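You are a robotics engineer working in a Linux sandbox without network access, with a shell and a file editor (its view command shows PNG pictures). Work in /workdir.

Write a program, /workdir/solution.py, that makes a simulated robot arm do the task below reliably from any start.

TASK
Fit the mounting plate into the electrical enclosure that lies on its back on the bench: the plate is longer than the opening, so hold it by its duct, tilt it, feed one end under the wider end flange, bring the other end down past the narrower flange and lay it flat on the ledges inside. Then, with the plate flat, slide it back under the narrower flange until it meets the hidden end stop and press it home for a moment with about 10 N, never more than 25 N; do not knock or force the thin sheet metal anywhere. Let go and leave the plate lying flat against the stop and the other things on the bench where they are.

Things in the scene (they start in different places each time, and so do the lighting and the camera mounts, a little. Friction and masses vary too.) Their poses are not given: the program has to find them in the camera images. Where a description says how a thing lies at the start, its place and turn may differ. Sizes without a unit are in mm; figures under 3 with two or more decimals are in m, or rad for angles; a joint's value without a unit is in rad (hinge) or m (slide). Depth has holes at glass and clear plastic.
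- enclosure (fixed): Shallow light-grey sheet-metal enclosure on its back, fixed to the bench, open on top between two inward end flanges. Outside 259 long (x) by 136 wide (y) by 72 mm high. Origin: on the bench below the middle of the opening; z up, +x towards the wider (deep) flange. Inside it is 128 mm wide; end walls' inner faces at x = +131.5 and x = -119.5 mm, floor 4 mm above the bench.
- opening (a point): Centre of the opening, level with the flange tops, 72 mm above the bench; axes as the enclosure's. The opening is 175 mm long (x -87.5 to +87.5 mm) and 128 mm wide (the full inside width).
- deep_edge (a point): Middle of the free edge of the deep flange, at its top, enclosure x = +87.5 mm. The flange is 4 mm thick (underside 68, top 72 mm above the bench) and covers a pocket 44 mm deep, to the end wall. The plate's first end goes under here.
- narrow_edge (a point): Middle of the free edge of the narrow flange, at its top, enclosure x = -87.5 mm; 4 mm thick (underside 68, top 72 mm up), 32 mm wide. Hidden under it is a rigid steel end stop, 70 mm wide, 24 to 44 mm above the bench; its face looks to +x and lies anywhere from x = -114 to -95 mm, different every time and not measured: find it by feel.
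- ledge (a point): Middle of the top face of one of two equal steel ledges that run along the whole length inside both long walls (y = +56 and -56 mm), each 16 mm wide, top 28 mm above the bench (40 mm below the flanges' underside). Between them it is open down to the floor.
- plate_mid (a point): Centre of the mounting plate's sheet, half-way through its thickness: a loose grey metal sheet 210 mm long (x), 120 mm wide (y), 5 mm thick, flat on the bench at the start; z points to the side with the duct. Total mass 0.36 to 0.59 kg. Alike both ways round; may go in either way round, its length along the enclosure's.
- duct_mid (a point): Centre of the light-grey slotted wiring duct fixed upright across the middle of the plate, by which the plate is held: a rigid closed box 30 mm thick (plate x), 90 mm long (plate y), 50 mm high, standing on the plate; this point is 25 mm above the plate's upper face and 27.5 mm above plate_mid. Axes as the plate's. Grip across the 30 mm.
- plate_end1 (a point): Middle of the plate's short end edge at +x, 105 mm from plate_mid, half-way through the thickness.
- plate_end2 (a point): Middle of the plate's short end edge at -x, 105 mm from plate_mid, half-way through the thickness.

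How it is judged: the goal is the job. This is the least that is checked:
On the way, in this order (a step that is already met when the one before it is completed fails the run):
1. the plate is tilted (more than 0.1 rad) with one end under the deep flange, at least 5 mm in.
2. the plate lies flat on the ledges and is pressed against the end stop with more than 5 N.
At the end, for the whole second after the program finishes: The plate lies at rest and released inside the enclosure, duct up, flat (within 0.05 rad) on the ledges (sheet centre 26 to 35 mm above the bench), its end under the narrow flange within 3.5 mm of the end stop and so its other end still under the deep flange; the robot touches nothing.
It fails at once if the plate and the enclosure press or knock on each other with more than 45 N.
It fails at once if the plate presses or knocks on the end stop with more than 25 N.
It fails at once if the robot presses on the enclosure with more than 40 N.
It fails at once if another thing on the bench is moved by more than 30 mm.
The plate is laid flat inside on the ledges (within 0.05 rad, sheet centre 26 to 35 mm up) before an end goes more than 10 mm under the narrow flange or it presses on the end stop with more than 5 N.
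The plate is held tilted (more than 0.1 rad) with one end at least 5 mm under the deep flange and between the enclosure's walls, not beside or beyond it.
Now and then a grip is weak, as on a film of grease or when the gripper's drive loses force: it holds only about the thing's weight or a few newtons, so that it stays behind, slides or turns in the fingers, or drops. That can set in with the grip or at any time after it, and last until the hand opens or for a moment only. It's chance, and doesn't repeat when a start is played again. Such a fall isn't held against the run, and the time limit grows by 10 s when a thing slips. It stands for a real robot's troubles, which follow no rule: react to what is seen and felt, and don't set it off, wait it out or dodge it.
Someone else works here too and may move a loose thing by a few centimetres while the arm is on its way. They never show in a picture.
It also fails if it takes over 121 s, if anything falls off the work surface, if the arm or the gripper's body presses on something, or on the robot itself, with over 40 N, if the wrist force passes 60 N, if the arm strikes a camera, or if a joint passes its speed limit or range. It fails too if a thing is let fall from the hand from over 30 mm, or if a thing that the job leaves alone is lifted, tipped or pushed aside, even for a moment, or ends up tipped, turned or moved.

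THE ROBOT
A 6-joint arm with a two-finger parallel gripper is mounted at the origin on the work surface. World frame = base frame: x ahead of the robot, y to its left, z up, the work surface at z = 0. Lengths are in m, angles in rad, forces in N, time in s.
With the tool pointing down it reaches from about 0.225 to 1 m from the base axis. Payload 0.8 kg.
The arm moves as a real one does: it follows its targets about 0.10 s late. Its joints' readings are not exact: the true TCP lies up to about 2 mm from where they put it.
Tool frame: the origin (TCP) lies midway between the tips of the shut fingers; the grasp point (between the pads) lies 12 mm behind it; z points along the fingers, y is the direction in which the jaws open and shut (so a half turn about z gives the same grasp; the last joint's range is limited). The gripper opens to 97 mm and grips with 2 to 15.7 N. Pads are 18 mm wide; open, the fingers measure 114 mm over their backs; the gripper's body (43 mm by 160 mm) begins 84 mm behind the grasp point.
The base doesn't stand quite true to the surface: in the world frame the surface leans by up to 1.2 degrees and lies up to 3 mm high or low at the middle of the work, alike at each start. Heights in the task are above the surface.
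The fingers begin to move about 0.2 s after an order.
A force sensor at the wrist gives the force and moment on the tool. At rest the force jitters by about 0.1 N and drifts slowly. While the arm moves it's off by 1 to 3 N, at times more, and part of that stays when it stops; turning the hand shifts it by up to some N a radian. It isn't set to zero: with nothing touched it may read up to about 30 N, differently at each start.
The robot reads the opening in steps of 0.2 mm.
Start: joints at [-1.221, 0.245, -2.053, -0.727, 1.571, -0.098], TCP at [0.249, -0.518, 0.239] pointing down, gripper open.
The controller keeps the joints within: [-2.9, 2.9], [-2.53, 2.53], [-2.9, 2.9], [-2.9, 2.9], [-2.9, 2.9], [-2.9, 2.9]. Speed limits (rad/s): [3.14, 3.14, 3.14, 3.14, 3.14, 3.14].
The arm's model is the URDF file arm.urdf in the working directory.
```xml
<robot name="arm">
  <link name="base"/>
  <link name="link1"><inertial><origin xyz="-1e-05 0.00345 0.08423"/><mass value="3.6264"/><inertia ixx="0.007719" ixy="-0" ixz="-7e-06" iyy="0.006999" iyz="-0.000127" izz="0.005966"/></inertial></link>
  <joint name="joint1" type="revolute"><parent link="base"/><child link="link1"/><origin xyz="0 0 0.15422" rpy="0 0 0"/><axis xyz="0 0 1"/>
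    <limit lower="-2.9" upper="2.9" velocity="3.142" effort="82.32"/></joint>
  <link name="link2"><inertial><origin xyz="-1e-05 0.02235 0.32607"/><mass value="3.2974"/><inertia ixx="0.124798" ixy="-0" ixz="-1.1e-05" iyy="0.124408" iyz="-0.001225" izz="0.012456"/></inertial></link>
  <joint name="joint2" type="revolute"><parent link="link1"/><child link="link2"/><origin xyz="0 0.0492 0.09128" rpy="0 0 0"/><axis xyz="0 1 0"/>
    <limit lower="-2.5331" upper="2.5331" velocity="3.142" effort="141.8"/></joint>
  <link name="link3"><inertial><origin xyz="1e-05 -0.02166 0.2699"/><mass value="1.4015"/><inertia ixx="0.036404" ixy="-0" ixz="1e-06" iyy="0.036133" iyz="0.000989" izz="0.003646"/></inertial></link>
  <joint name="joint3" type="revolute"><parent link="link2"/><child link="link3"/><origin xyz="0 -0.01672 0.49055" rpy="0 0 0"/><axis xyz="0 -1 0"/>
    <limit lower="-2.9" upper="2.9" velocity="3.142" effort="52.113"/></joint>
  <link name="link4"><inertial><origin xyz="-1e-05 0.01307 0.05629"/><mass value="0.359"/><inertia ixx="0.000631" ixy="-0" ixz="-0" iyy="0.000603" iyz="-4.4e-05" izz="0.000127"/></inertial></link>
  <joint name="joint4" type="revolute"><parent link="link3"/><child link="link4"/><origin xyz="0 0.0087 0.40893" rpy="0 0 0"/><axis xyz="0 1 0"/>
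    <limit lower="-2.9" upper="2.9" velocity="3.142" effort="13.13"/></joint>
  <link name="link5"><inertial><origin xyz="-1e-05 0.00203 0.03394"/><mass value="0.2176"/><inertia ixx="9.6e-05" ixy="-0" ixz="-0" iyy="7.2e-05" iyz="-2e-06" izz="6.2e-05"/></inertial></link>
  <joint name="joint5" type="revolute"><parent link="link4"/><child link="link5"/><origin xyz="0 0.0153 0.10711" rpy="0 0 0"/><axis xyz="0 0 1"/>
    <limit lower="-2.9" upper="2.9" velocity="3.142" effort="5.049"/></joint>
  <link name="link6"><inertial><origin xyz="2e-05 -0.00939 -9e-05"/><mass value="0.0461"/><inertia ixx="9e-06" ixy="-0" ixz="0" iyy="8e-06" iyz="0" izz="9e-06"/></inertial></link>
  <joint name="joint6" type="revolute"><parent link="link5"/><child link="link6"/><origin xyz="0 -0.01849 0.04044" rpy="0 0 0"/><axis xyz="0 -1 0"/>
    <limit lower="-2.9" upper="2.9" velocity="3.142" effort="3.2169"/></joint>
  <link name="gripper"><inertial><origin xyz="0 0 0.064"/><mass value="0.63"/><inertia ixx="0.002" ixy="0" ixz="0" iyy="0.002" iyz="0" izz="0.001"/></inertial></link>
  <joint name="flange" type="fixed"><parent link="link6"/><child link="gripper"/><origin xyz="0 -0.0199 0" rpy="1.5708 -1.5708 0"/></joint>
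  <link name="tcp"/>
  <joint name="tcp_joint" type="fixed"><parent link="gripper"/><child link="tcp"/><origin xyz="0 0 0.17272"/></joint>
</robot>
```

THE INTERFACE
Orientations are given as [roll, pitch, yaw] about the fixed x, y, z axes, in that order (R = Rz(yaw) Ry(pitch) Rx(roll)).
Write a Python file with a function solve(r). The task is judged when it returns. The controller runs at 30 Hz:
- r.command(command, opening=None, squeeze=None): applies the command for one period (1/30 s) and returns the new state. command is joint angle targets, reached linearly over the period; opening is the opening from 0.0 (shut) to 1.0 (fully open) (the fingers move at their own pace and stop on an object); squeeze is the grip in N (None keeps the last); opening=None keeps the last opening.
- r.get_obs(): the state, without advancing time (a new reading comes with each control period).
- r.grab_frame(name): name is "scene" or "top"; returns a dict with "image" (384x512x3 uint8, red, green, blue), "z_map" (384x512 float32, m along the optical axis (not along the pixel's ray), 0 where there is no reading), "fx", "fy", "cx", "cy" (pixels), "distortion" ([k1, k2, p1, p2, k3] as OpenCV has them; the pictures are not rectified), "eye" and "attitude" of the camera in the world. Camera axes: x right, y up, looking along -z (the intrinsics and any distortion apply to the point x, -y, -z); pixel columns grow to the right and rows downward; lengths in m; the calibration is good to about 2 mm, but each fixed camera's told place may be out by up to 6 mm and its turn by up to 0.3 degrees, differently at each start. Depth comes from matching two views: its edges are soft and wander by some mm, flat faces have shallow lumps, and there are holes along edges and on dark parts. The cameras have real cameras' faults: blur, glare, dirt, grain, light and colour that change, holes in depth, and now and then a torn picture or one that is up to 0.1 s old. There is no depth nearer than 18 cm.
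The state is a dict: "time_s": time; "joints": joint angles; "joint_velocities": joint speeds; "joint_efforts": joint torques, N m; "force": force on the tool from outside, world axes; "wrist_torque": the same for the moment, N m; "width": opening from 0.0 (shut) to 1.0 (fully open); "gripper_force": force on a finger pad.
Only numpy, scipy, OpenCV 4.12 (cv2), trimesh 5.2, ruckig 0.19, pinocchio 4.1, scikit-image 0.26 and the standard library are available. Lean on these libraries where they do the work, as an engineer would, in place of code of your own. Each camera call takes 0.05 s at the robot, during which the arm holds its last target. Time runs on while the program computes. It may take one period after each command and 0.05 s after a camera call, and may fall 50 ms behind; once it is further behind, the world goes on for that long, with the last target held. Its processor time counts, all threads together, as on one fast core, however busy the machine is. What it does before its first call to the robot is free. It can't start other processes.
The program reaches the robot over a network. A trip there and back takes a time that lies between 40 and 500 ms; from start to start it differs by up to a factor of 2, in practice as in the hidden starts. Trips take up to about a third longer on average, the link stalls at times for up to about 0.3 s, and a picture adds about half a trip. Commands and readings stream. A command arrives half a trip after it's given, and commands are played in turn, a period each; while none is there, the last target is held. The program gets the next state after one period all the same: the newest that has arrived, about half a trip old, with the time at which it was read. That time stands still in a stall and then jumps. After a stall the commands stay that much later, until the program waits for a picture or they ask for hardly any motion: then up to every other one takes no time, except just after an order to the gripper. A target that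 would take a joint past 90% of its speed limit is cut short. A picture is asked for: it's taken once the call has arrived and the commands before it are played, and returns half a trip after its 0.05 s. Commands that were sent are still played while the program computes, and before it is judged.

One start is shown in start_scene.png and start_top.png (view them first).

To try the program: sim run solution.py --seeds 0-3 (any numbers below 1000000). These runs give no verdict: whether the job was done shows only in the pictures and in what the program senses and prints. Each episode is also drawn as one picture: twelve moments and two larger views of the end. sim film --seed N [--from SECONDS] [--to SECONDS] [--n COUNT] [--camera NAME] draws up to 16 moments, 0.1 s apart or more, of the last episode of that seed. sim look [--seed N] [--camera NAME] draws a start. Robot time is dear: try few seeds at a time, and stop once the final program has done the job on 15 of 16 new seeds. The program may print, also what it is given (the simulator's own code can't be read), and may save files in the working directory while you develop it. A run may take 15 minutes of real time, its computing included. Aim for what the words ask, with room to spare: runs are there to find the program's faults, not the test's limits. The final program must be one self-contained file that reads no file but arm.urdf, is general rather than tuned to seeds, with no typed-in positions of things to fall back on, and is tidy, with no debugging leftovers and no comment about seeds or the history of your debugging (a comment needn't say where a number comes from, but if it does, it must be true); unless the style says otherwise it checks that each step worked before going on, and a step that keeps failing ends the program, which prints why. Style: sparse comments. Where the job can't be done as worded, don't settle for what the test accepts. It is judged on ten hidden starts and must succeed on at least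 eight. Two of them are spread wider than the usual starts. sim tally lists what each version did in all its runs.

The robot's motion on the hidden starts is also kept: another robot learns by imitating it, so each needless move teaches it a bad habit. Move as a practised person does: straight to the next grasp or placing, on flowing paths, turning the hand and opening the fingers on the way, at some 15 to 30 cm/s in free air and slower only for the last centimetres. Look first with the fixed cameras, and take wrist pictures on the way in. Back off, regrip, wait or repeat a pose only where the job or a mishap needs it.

View /workdir/start_scene.png

View /workdir/start_top.png

```bash
cd /workdir; ls -la; cat arm.urdf | head -60; sim --help; sim run --help; nproc
```

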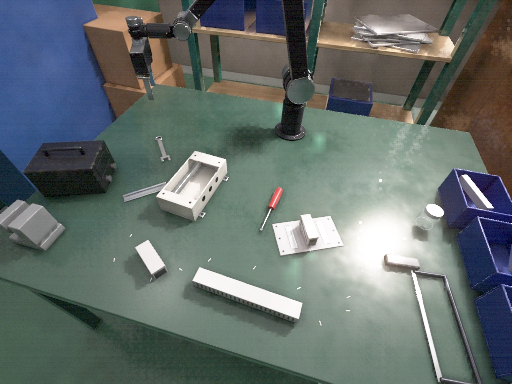

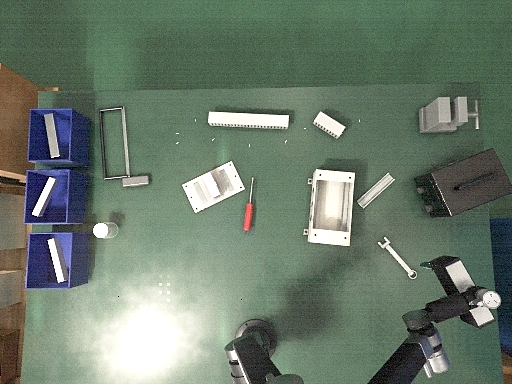

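```text
total 728
drwxr-xr-x  3 agent agent   4096 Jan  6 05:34 .
drwxr-xr-x 23 root  root    4096 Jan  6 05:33 ..
-rw-r--r--  1 agent agent   3025 Jan  1  1970 arm.urdf
drwxr-xr-x  2 agent agent   4096 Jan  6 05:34 pics
-rw-r--r--  1 agent agent 327941 Jan  1  1970 start_scene.png
-rw-r--r--  1 agent agent 396757 Jan  1  1970 start_top.png
<robot name="arm">
  <link name="base"/>
  <link name="link1"><inertial><origin xyz="-1e-05 0.00345 0.08423"/><mass value="3.6264"/><inertia ixx="0.007719" ixy="-0" ixz="-7e-06" iyy="0.006999" iyz="-0.000127" izz="0.005966"/></inertial></link>
  <joint name="joint1" type="revolute"><parent link="base"/><child link="link1"/><origin xyz="0 0 0.15422" rpy="0 0 0"/><axis xyz="0 0 1"/>
    <limit lower="-2.9" upper="2.9" velocity="3.142" effort="82.32"/></joint>
  <link name="link2"><inertial><origin xyz="-1e-05 0.02235 0.32607"/><mass value="3.2974"/><inertia ixx="0.124798" ixy="-0" ixz="-1.1e-05" iyy="0.124408" iyz="-0.001225" izz="0.012456"/></inertial></link>
  <joint name="joint2" type="revolute"><parent link="link1"/><child link="link2"/><origin xyz="0 0.0492 0.09128" rpy="0 0 0"/><axis xyz="0 1 0"/>
    <limit lower="-2.5331" upper="2.5331" velocity="3.142" effort="141.8"/></joint>
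  <link name="link3"><inertial><origin xyz="1e-05 -0.02166 0.2699"/><mass value="1.4015"/><inertia ixx="0.036404" ixy="-0" ixz="1e-06" iyy="0.036133" iyz="0.000989" izz="0.003646"/></inertial></link>
  <joint name="joint3" type="revolute"><parent link="link2"/><child link="link3"/><origin xyz="0 -0.01672 0.49055" rpy="0 0 0"/><axis xyz="0 -1 0"/>
    <limit lower="-2.9" upper="2.9" velocity="3.142" effort="52.113"/></joint>
  <link name="link4"><inertial><origin xyz="-1e-05 0.01307 0.05629"/><mass value="0.359"/><inertia ixx="0.000631" ixy="-0" ixz="-0" iyy="0.000603" iyz="-4.4e-05" izz="0.000127"/></inertial></link>
  <joint name="joint4" type="revolute"><parent link="link3"/><child link="link4"/><origin xyz="0 0.0087 0.40893" rpy="0 0 0"/><axis xyz="0 1 0"/>
    <limit lower="-2.9" upper="2.9" velocity="3.142" effort="13.13"/></joint>
  <link name="link5"><inertial><origin xyz="-1e-05 0.00203 0.03394"/><mass value="0.2176"/><inertia ixx="9.6e-05" ixy="-0" ixz="-0" iyy="7.2e-05" iyz="-2e-06" izz="6.2e-05"/></inertial></link>
  <joint name="joint5" type="revolute"><parent link="link4"/><child link="link5"/><origin xyz="0 0.0153 0.10711" rpy="0 0 0"/><axis xyz="0 0 1"/>
    <limit lower="-2.9" upper="2.9" velocity="3.142" effort="5.049"/></joint>
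  <link name="link6"><inertial><origin xyz="2e-05 -0.00939 -9e-05"/><mass value="0.0461"/><inertia ixx="9e-06" ixy="-0" ixz="0" iyy="8e-06" iyz="0" izz="9e-06"/></inertial></link>
  <joint name="joint6" type="revolute"><parent link="link5"/><child link="link6"/><origin xyz="0 -0.01849 0.04044" rpy="0 0 0"/><axis xyz="0 -1 0"/>
    <limit lower="-2.9" upper="2.9" velocity="3.142" effort="3.2169"/></joint>
  <link name="gripper"><inertial><origin xyz="0 0 0.064"/><mass value="0.63"/><inertia ixx="0.002" ixy="0" ixz="0" iyy="0.002" iyz="0" izz="0.001"/></inertial></link>
  <joint name="flange" type="fixed"><parent link="link6"/><child link="gripper"/><origin xyz="0 -0.0199 0" rpy="1.5708 -1.5708 0"/></joint>
  <link name="tcp"/>
  <joint name="tcp_joint" type="fixed"><parent link="gripper"/><child link="tcp"/><origin xyz="0 0 0.17272"/></joint>
</robot>usage: sim [-h] {run,look,film,tally} ...

positional arguments:
  {run,look,film,tally}

options:
  -h, --help            show this help message and exit
usage: sim run [-h] [--seeds SEEDS] [--film] program

positional arguments:
  program

options:
  -h, --help     show this help message and exit
  --seeds SEEDS
  --film
4
```

```bash
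cd /workdir; mkdir -p data dev; cat > dev/cap.py <<'E'
import pickle, os, time, numpy as np
def solve(r):
    s=r.get_obs()
    out={'s':s,'f':[]}
    for k in range(3):
        for n in ('top','scene'):
            f=r.grab_frame(n); out['f'].append((n,f)); print(n,r.get_obs()['time_s'],end='; ')
    print(s)
    print({k:v for k,v in out['f'][0][1].items() if k not in('image','z_map')})
    print({k:v for k,v in out['f'][1][1].items() if k not in('image','z_map')})
    i=0
    while os.path.exists(f'/workdir/data/c{i}.pkl'): i+=1
    pickle.dump(out,open(f'/workdir/data/c{i}.pkl','wb')); print(i)
E
time sim run dev/cap.py --seeds 0-3; ls data pics; sim film --help; sim look --help
```

```text
seed 0: ran (4.51 s)
  peaks (forces smoothed over 0.04 s; joint_speed as a share of its limit): {'wrist_N': 0.02, 'joint_speed': 0.0}
  printed:
    top 0.3667; scene 0.9; top 1.4833; scene 1.9833; top 2.55; scene 3.0333; {'time_s': 0.0, 'joints': array([-1.22139834,  0.24578894, -2.05319267, -0.72614966,  1.57080922,
           -0.09841606]), 'joint_velocities': array([ 0.00204078, -0.00112824, -0.00437501, -0.00039231, -0.00281478,
            0.0001361 ]), 'joint_efforts': array([-9.58572590e-02, -1.34885238e+01,  1.00977308e+01, -1.52725701e+00,
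           -1.14593057e-02,  1.07940881e-02]), 'force': array([  6.8772494 ,  13.45807725, -22.55758868]), 'wrist_torque': array([ 0.42723138, -0.02271529,  0.11727442]), 'gripper_force': 0.0, 'width': 1.0007042253521126}
    {'fx': 319.6, 'fy': 319.6, 'cx': 256.78000000000003, 'cy': 198.7, 'distortion': array([0.0338, 0.    , 0.    , 0.    , 0.    ]), 'eye': array([ 0.38117226, -0.04790164,  1.20594256]), 'attitude': array([ 0.1116835 ,  0.00645723, -1.57812724])}
    {'fx': 264.21333333333337, 'fy': 264.21333333333337, 'cx': 255.5, 'cy': 191.5, 'distortion': array([-0.0033,  0.0014,  0.    ,  0.    ,  0.    ]), 'eye': array([1.06377513, 0.08573661, 0.7853615 ]), 'attitude': array([ 0.6781313 , -0.01397896,  1.7824262 ])}
    2
seed 1: ran (4.5 s)
  peaks (forces smoothed over 0.04 s; joint_speed as a share of its limit): {'wrist_N': 0.02, 'joint_speed': 0.0}
  printed:
    top 0.3583; scene 0.925; top 1.4667; scene 2.0167; top 2.5583; scene 3.0583; {'time_s': 0.0, 'joints': array([-1.22139086,  0.24579579, -2.0532031 , -0.7261571 ,  1.57081133,
           -0.09839628]), 'joint_velocities': array([-0.00049872,  0.00066193, -0.00383338,  0.00098324,  0.00425186,
            0.00334037]), 'joint_efforts': array([ -0.09002078, -13.52381699,  10.11105171,  -1.52326001,
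             0.01828211,   0.02509188]), 'force': array([  2.07043762, -12.65885827,  -5.81216232]), 'wrist_torque': array([0.03752548, 0.00826463, 0.00338085]), 'gripper_force': 0.0, 'width': 1.0007042253521126}
    {'fx': 319.6, 'fy': 319.6, 'cx': 256.78000000000003, 'cy': 198.7, 'distortion': array([0.0338, 0.    , 0.    , 0.    , 0.    ]), 'eye': array([ 0.36357215, -0.03750631,  1.22701176]), 'attitude': array([ 0.12092663,  0.01159212, -1.59083152])}
    {'fx': 264.21333333333337, 'fy': 264.21333333333337, 'cx': 255.5, 'cy': 191.5, 'distortion': array([-0.0033,  0.0014,  0.    ,  0.    ,  0.    ]), 'eye': array([1.06674033, 0.06464639, 0.746821  ]), 'attitude': array([ 0.69742077, -0.01454727,  1.7298796 ])}
    3
seed 2: ran (4.33 s)
  peaks (forces smoothed over 0.04 s; joint_speed as a share of its limit): {'wrist_N': 0.02, 'joint_speed': 0.0}
  printed:
    top 0.3667; scene 0.8417; top 1.2917; scene 1.7917; top 2.375; scene 2.8833; {'time_s': 0.0, 'joints': array([-1.22138079,  0.24579605, -2.05319829, -0.72615036,  1.5708032 ,
           -0.09839028]), 'joint_velocities': array([-0.00095668, -0.00163089,  0.00163784,  0.00246106,  0.00247244,
           -0.00256418]), 'joint_efforts': array([-9.57605715e-02, -1.35475415e+01,  1.00966790e+01, -1.52779355e+00,
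           -9.01713616e-03, -1.93590372e-02]), 'force': array([ -0.51204844,  -4.96450353, -19.31277343]), 'wrist_torque': array([ 0.14051751, -0.28110102,  0.06933091]), 'gripper_force': 0.0, 'width': 1.0007042253521126}
    {'fx': 319.6, 'fy': 319.6, 'cx': 256.78000000000003, 'cy': 198.7, 'distortion': array([0.0338, 0.    , 0.    , 0.    , 0.    ]), 'eye': array([ 0.37497739, -0.02059648,  1.23251461]), 'attitude': array([ 0.11634493, -0.01803179, -1.55635135])}
    {'fx': 264.21333333333337, 'fy': 264.21333333333337, 'cx': 255.5, 'cy': 191.5, 'distortion': array([-0.0033,  0.0014,  0.    ,  0.    ,  0.    ]), 'eye': array([1.08314671, 0.09201267, 0.77126944]), 'attitude': array([0.69052169, 0.00656436, 1.78912513])}
    1
seed 3: ran (4.13 s)
  peaks (forces smoothed over 0.04 s; joint_speed as a share of its limit): {'wrist_N': 0.02, 'joint_speed': 0.0}
  printed:
    top 0.3167; scene 0.8333; top 1.2917; scene 1.7583; top 2.2167; scene 2.6667; {'time_s': 0.0, 'joints': array([-1.22138805,  0.2457947 , -2.05320576, -0.72615121,  1.5708214 ,
           -0.09840022]), 'joint_velocities': array([-0.00156145,  0.00184941, -0.00029556,  0.00319208, -0.0004782 ,
           -0.00170179]), 'joint_efforts': array([-1.18287022e-01, -1.35874009e+01,  1.00906156e+01, -1.49759825e+00,
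            3.68347709e-03, -3.83136629e-03]), 'force': array([ 6.30026188, -0.12594787,  0.39184118]), 'wrist_torque': array([-0.00906253, -0.08036693,  0.05404465]), 'gripper_force': 0.0, 'width': 1.0007042253521126}
    {'fx': 319.6, 'fy': 319.6, 'cx': 256.78000000000003, 'cy': 198.7, 'distortion': array([0.0338, 0.    , 0.    , 0.    , 0.    ]), 'eye': array([ 0.38800323, -0.03740204,  1.23334178]), 'attitude': array([ 0.08660138,  0.01653922, -1.5473756 ])}
    {'fx': 264.21333333333337, 'fy': 264.21333333333337, 'cx': 255.5, 'cy': 191.5, 'distortion': array([-0.0033,  0.0014,  0.    ,  0.    ,  0.    ]), 'eye': array([1.08236514, 0.07656177, 0.77241091]), 'attitude': array([ 6.86271129e-01, -1.62359629e-03,  1.77203955e+00])}
    0
4 run
data:
c0.pkl
c1.pkl
c2.pkl
c3.pkl

pics:
usage: sim film [-h] [--seed SEED] [--from START] [--to STOP] [--n N]
                [--camera CAMERA]

options:
  -h, --help       show this help message and exit
  --seed SEED
  --from START
  --to STOP
  --n N
  --camera CAMERA
usage: sim look [-h] [--seed SEED] [--camera CAMERA]

options:
  -h, --help       show this help message and exit
  --seed SEED
  --camera CAMERA

real	0m6.507s
user	0m0.018s
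sys	0m0.011s
```

```bash
cd /workdir; cat > dev/v.py <<'E'
import pickle, numpy as np, cv2, sys
from scipy.spatial.transform import Rotation as Rot
def cloud(f):
    K=np.array([[f['fx'],0,f['cx']],[0,f['fy'],f['cy']],[0,0,1]])
    v,u=np.mgrid[:384,:512]
    n=cv2.undistortPoints(np.stack([u,v],-1).reshape(-1,1,2).astype(float),K,f['distortion']).reshape(384,512,2)
    z=f['z_map']
    p=np.stack([n[...,0]*z,-n[...,1]*z,-z],-1)
    return p@Rot.from_euler('xyz',f['attitude']).as_matrix().T+f['eye']
if __name__=='__main__':
  rows=[]
  for i in range(4):
    d=pickle.load(open(f'data/c{i}.pkl','rb'))
    row=[]
    for n,f in d['f'][:2]:
        P=cloud(f); h=np.clip((P[...,2]+0.02)/0.12,0,1)
        c=cv2.applyColorMap((h*255).astype(np.uint8),cv2.COLORMAP_TURBO); c[f['z_map']==0]=0
        row+= [f['image'][...,::-1],c]
    rows.append(np.hstack(row))
  cv2.imwrite('pics/a.png',np.vstack(rows))
E
python dev/v.py
```

View /workdir/pics/a.png

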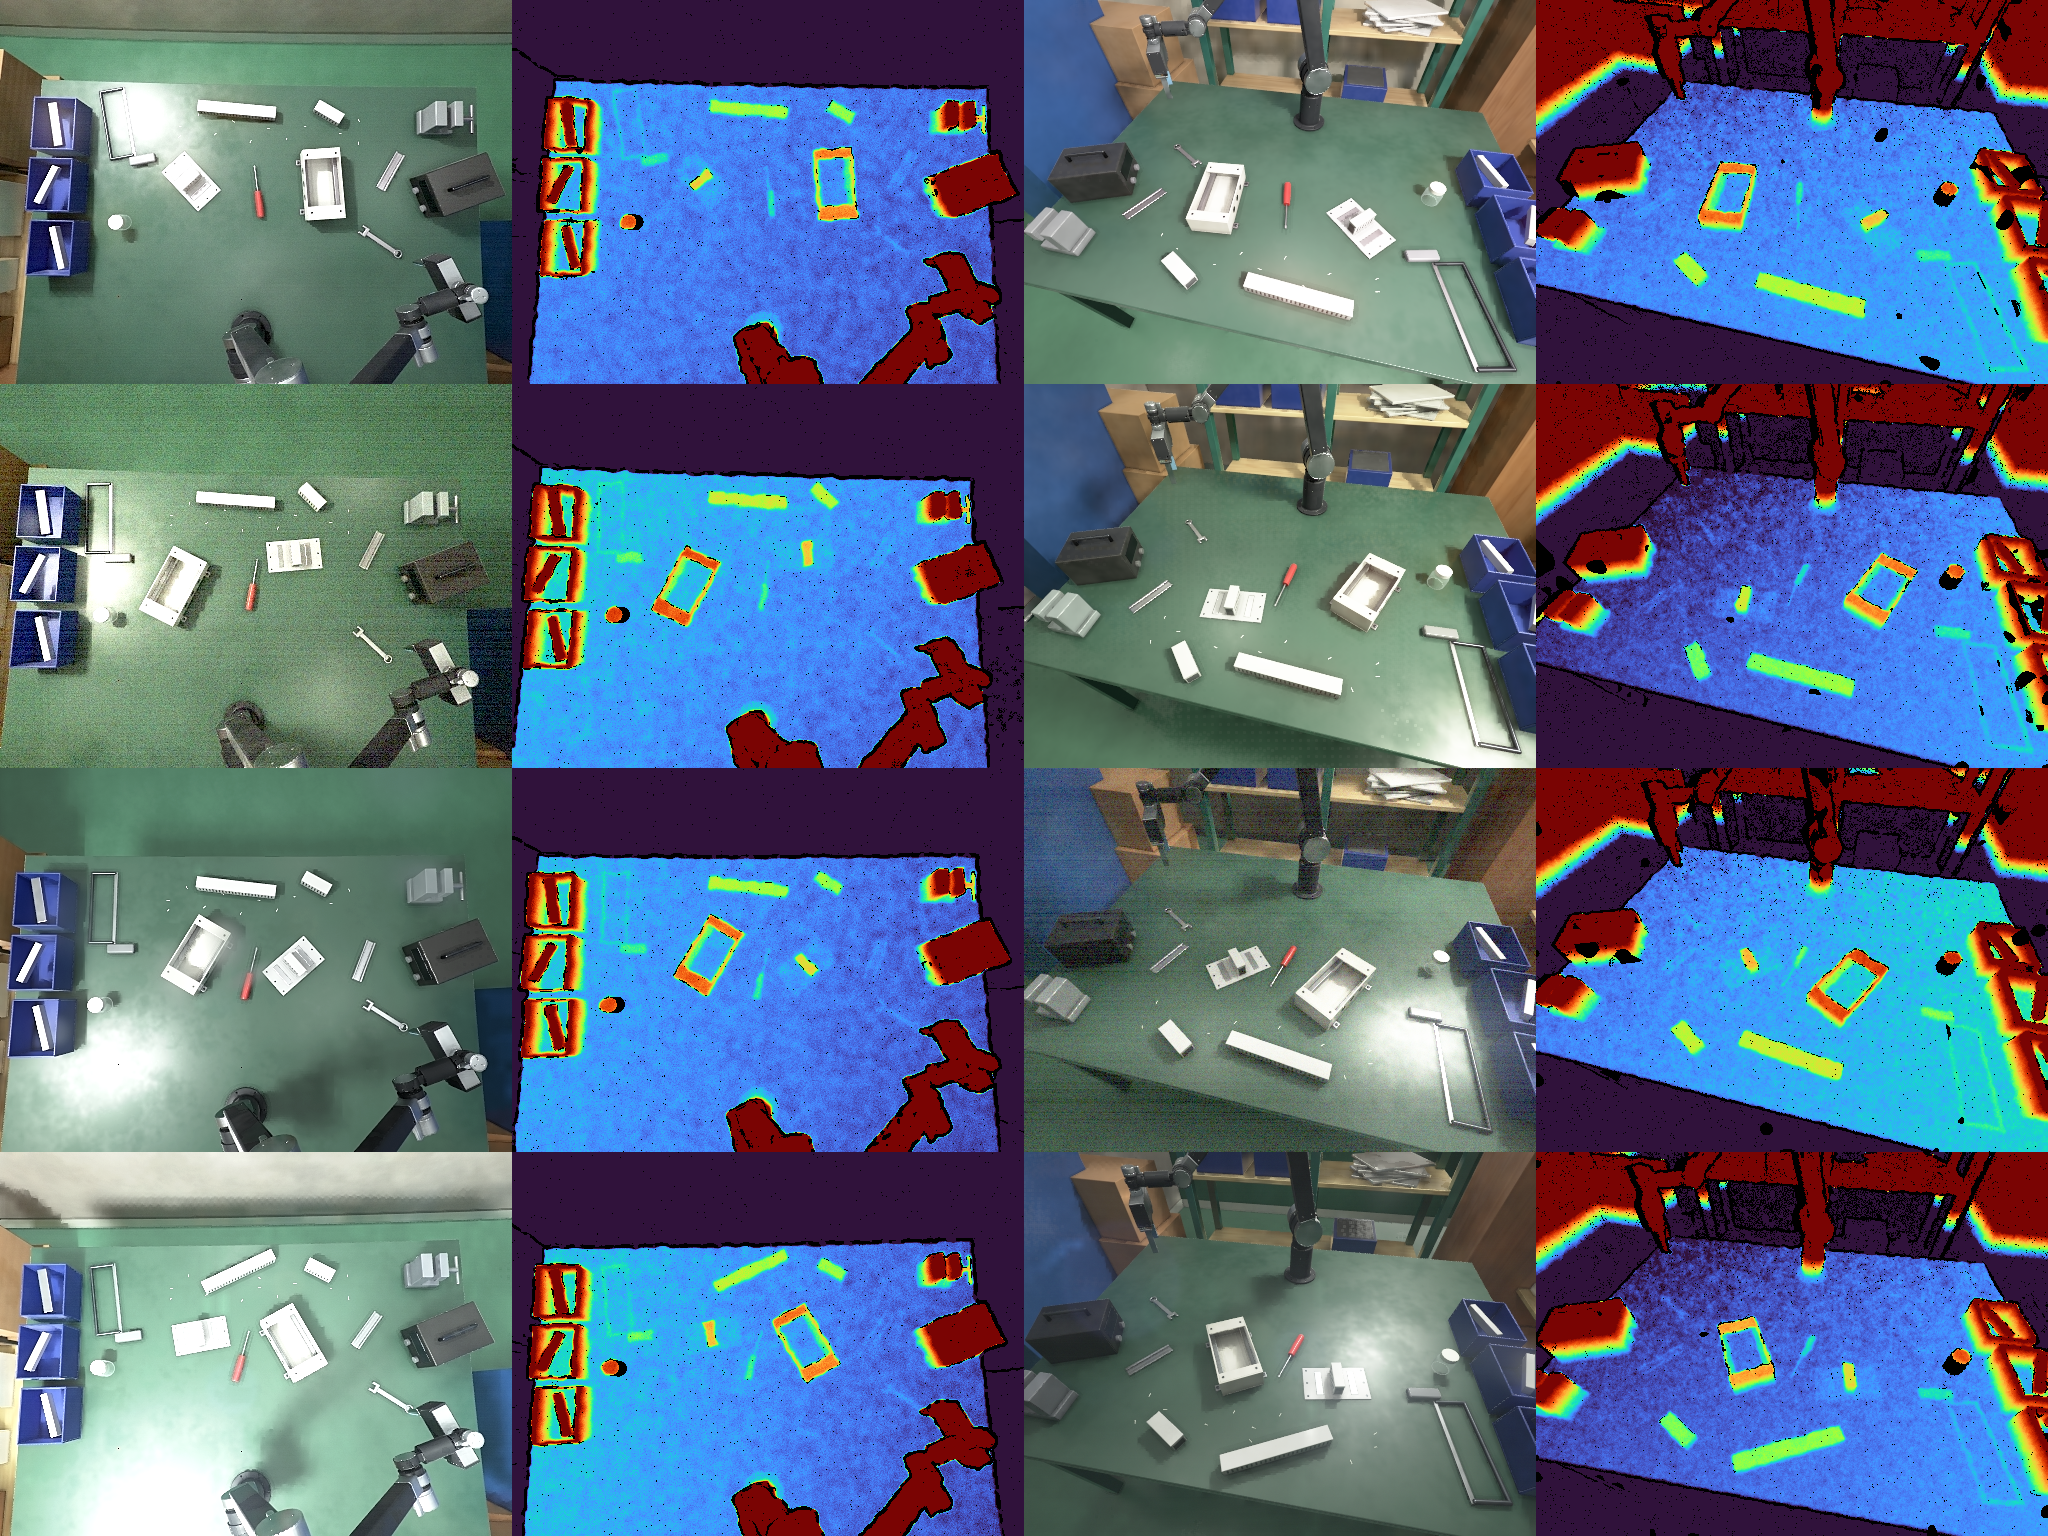

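```bash
cd /workdir; cat > dev/v2.py <<'E'
import pickle, numpy as np, cv2
c={0:[(324,184),(191,181),(192,198),(336,226)],1:[(176,202),(294,171),(344,208),(209,218)],2:[(198,186),(294,197),(310,220),(214,198)],3:[(294,192),(200,183),(210,204),(312,228)]}
rows=[]
for i in range(4):
    d=pickle.load(open(f'data/c{i}.pkl','rb')); row=[]
    for k,(u,v) in enumerate(c[i]):
        im=d['f'][k//2][1]['image'][v-48:v+48,u-48:u+48,::-1]
        row.append(cv2.resize(im,None,fx=5,fy=5,interpolation=cv2.INTER_CUBIC))
    rows.append(np.hstack(row))
cv2.imwrite('pics/a.png',np.vstack(rows))
import sys; sys.path.insert(0,'dev')
from v import cloud
for i in range(4):
    d=pickle.load(open(f'data/c{i}.pkl','rb'))
    for n,f in d['f']:
        P=cloud(f)[f['z_map']>0]; m=(P[:,0]>.15)&(P[:,0]<.75)&(abs(P[:,1])<.5)&(abs(P[:,2])<.03); P=P[m]
        A=np.c_[P[:,0]-.5,P[:,1],np.ones(len(P))]; w=np.ones(len(P),bool)
        for t in (.015,.008,.005,.005):
            x=np.linalg.lstsq(A[w],P[w,2],rcond=None)[0]; e=P[:,2]-A@x; w=abs(e)<t
        print(i,n,np.round(x*1e3,1),round(e[w].std()*1e3,2),f['eye'].round(4))
E
python dev/v2.py
```

View /workdir/pics/a.png

```text
0 top [ 5.1  5.1 -1.5] 2.42 [ 0.388  -0.0374  1.2333]
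0 scene [6.3 6.4 1.3] 2.28 [1.0824 0.0766 0.7724]
0 top [ 5.1  5.1 -1.5] 2.42 [ 0.388  -0.0374  1.2333]
0 scene [7.  6.6 1.3] 2.28 [1.0824 0.0766 0.7724]
0 top [ 5.3  4.9 -1.5] 2.4 [ 0.388  -0.0374  1.2333]
0 scene [6.5 6.2 1.4] 2.28 [1.0824 0.0766 0.7724]
1 top [8.5 8.7 4.5] 2.43 [ 0.375  -0.0206  1.2325]
1 scene [ 6.3 13.1 -5.7] 2.27 [1.0831 0.092  0.7713]
1 top [8.1 8.6 4.5] 2.4 [ 0.375  -0.0206  1.2325]
1 scene [ 5.6 13.6 -5.5] 2.28 [1.0831 0.092  0.7713]
1 top [8.9 8.5 4.6] 2.41 [ 0.375  -0.0206  1.2325]
1 scene [ 6.1 13.5 -5.6] 2.28 [1.0831 0.092  0.7713]
2 top [5.  9.6 0.6] 2.37 [ 0.3812 -0.0479  1.2059]
2 scene [-0.2 11.8  7.1] 2.3 [1.0638 0.0857 0.7854]
2 top [4.7 9.6 0.5] 2.37 [ 0.3812 -0.0479  1.2059]
2 scene [-0.1 12.   7.1] 2.31 [1.0638 0.0857 0.7854]
2 top [4.9 9.8 0.5] 2.37 [ 0.3812 -0.0479  1.2059]
2 scene [ 0.9 12.1  7.2] 2.3 [1.0638 0.0857 0.7854]
3 top [ 3.8 13.4  2.4] 2.41 [ 0.3636 -0.0375  1.227 ]
3 scene [ 6.  10.9 -5.3] 2.26 [1.0667 0.0646 0.7468]
3 top [ 4.  13.2  2.4] 2.39 [ 0.3636 -0.0375  1.227 ]
3 scene [ 6.2 11.1 -5.4] 2.27 [1.0667 0.0646 0.7468]
3 top [ 4.1 13.4  2.4] 2.38 [ 0.3636 -0.0375  1.227 ]
3 scene [ 6.2 10.8 -5.3] 2.26 [1.0667 0.0646 0.7468]
```

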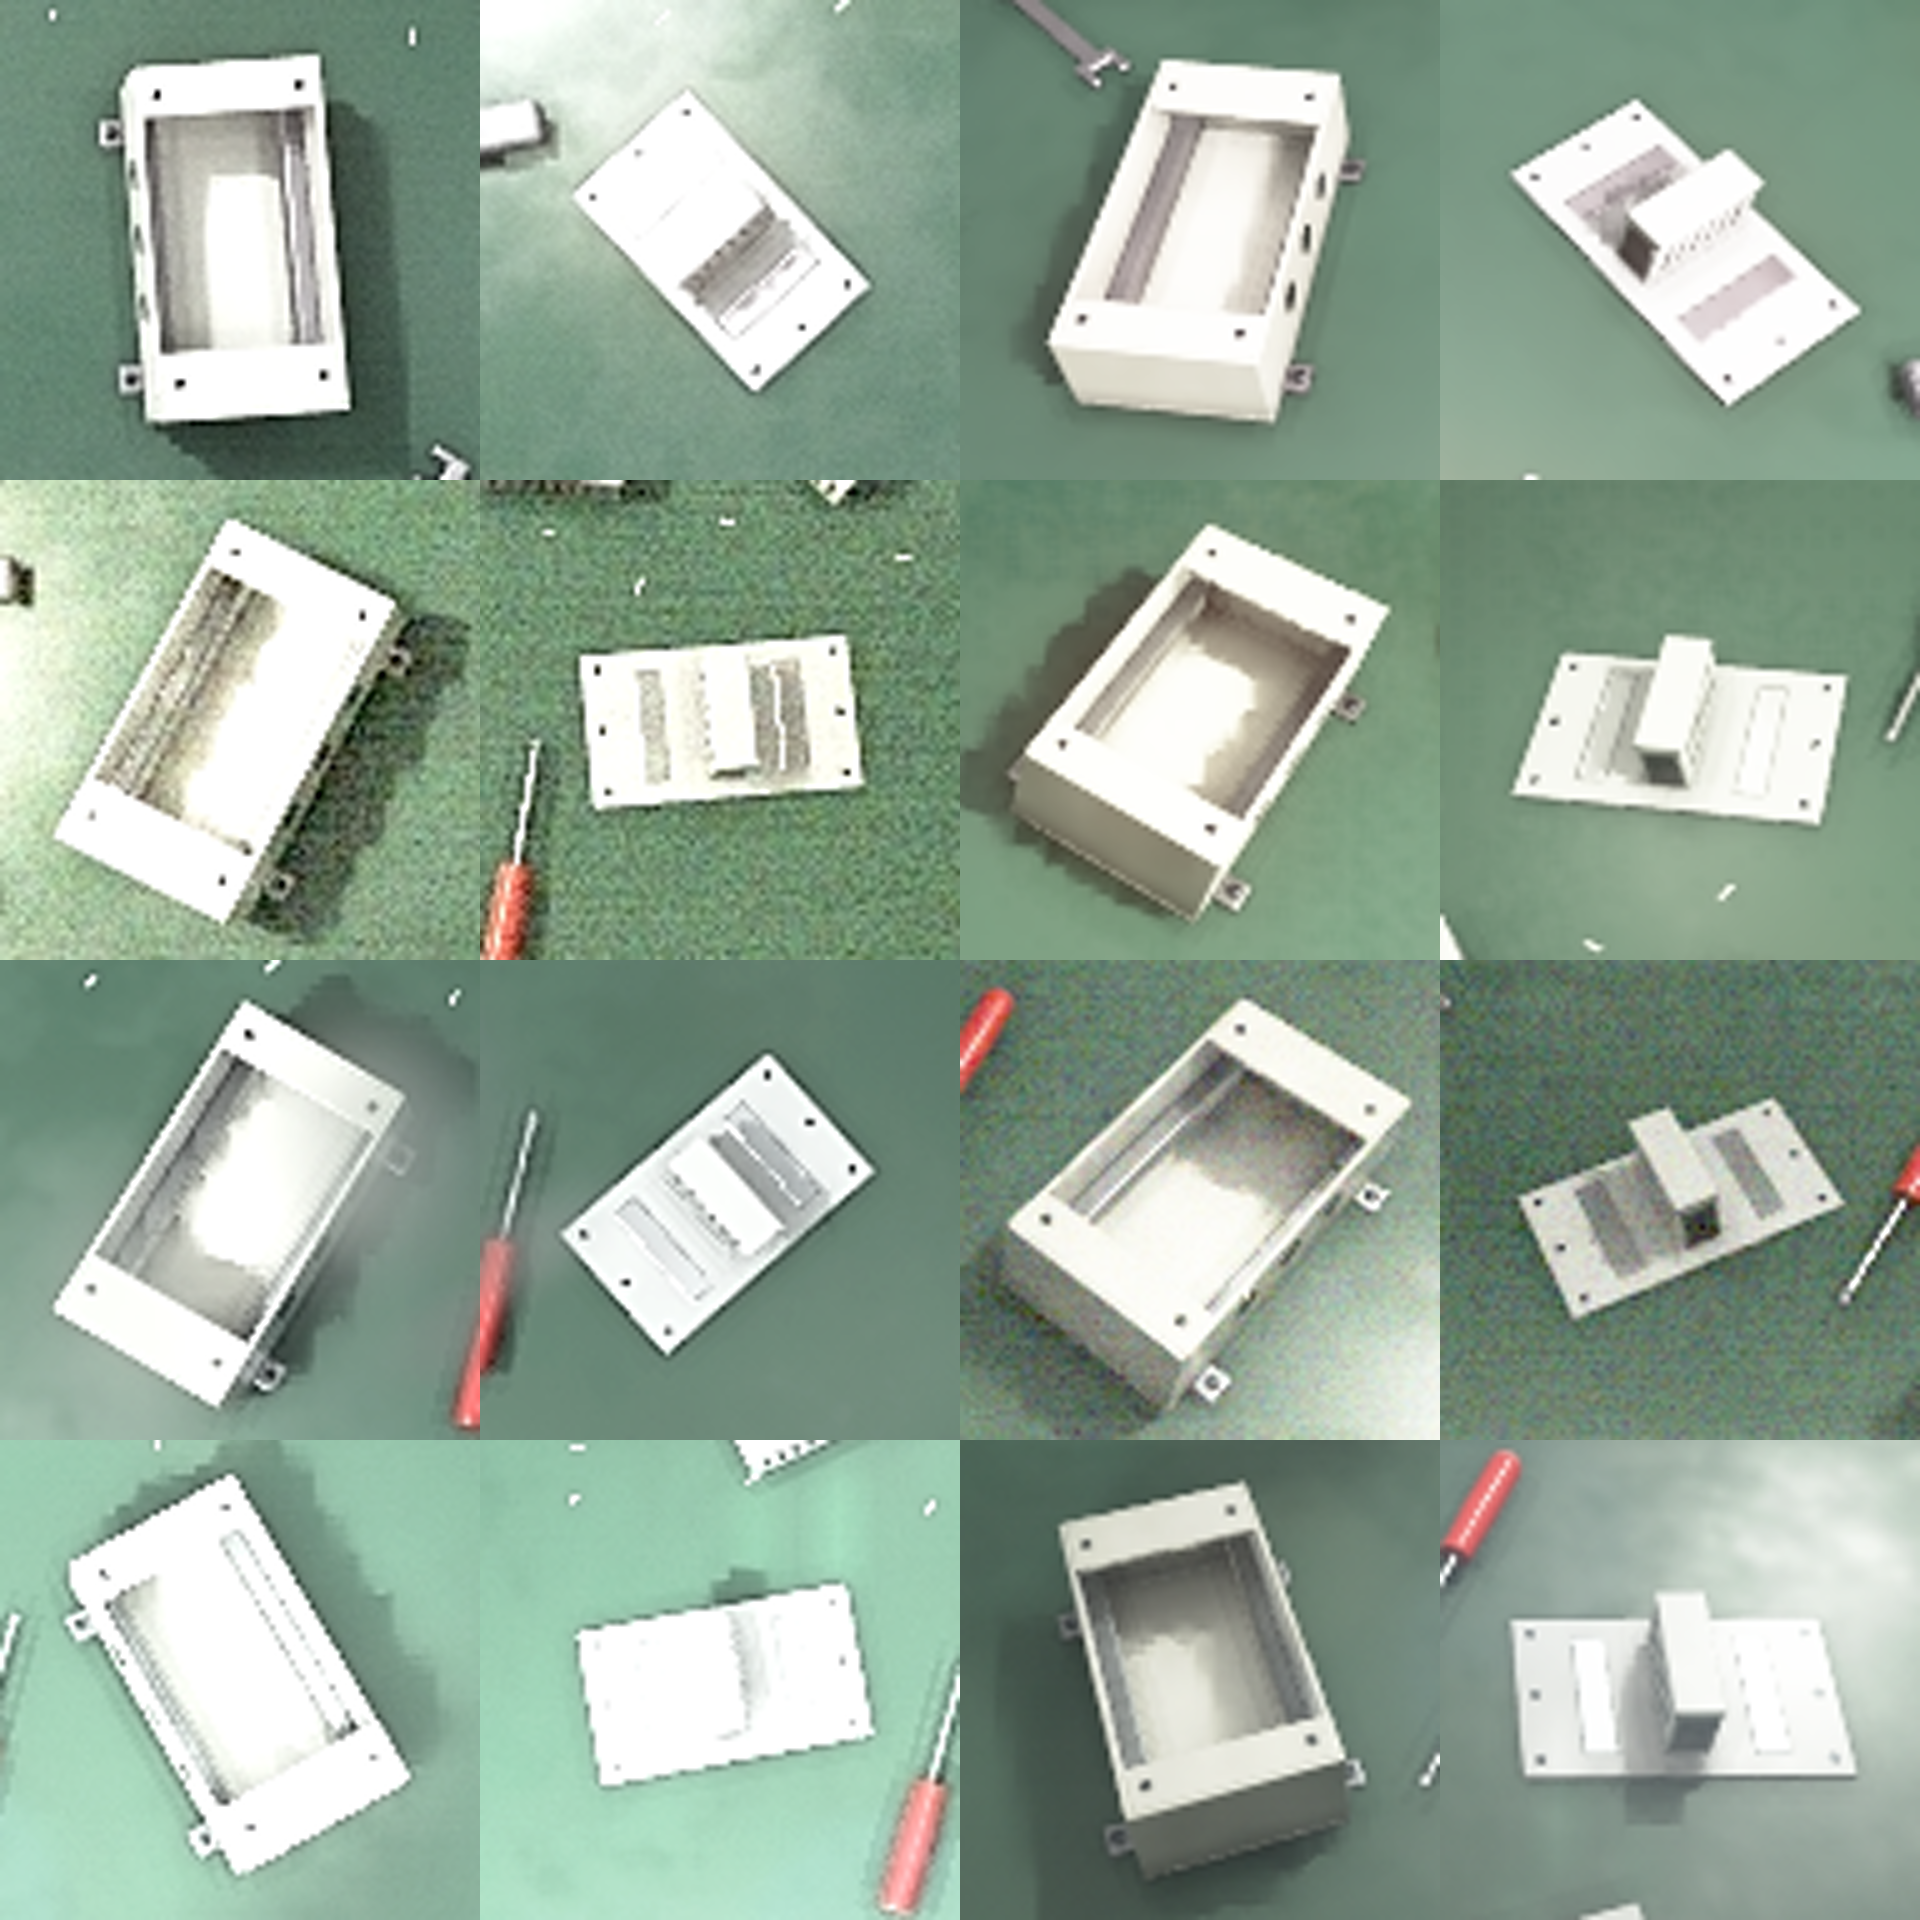

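```bash
cd /workdir; cat > dev/v3.py <<'E'
import pickle, numpy as np, cv2
c={0:[(324,184),(191,181),(192,198),(336,226)],1:[(176,202),(294,171),(344,208),(209,218)],2:[(198,186),(294,197),(310,220),(214,198)],3:[(294,192),(200,183),(210,204),(312,228)]}
rows=[]
for i in range(4):
    d=pickle.load(open(f'data/c{i}.pkl','rb')); row=[]
    for k,(u,v) in enumerate(c[i]):
        f=d['f'][k//2][1]
        im=f['image'][v-48:v+48,u-48:u+48].astype(np.float32)
        g=im[...,1]-im[...,0]
        row.append(cv2.resize(np.clip(g*3+50,0,255).astype(np.uint8),None,fx=3,fy=3,interpolation=cv2.INTER_NEAREST))
        if k in (0,2):
            import sys; sys.path.insert(0,'dev'); from v import cloud
            h=cloud(f)[v-48:v+48,u-48:u+48,2]; h[h>.2]=-.02
            row.append(cv2.resize(np.clip((h+.02)*2300,0,255).astype(np.uint8),None,fx=3,fy=3,interpolation=cv2.INTER_NEAREST))
    rows.append(np.hstack(row))
cv2.imwrite('pics/a.png',np.vstack(rows))
import pinocchio as pin
m=pin.buildModelFromUrdf('arm.urdf');D=m.createData();pin.framesForwardKinematics(m,D,d['s']['joints']);print(D.oMf[m.getFrameId('tcp')])
E
python dev/v3.py
```

View /workdir/pics/a.png

```text
  R =
    0.432981    -0.901403  -0.00068283
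   -0.901401    -0.432982    0.0019286
 -0.00203409 -0.000219542    -0.999998
  p =  0.248785 -0.517816   0.23774
```

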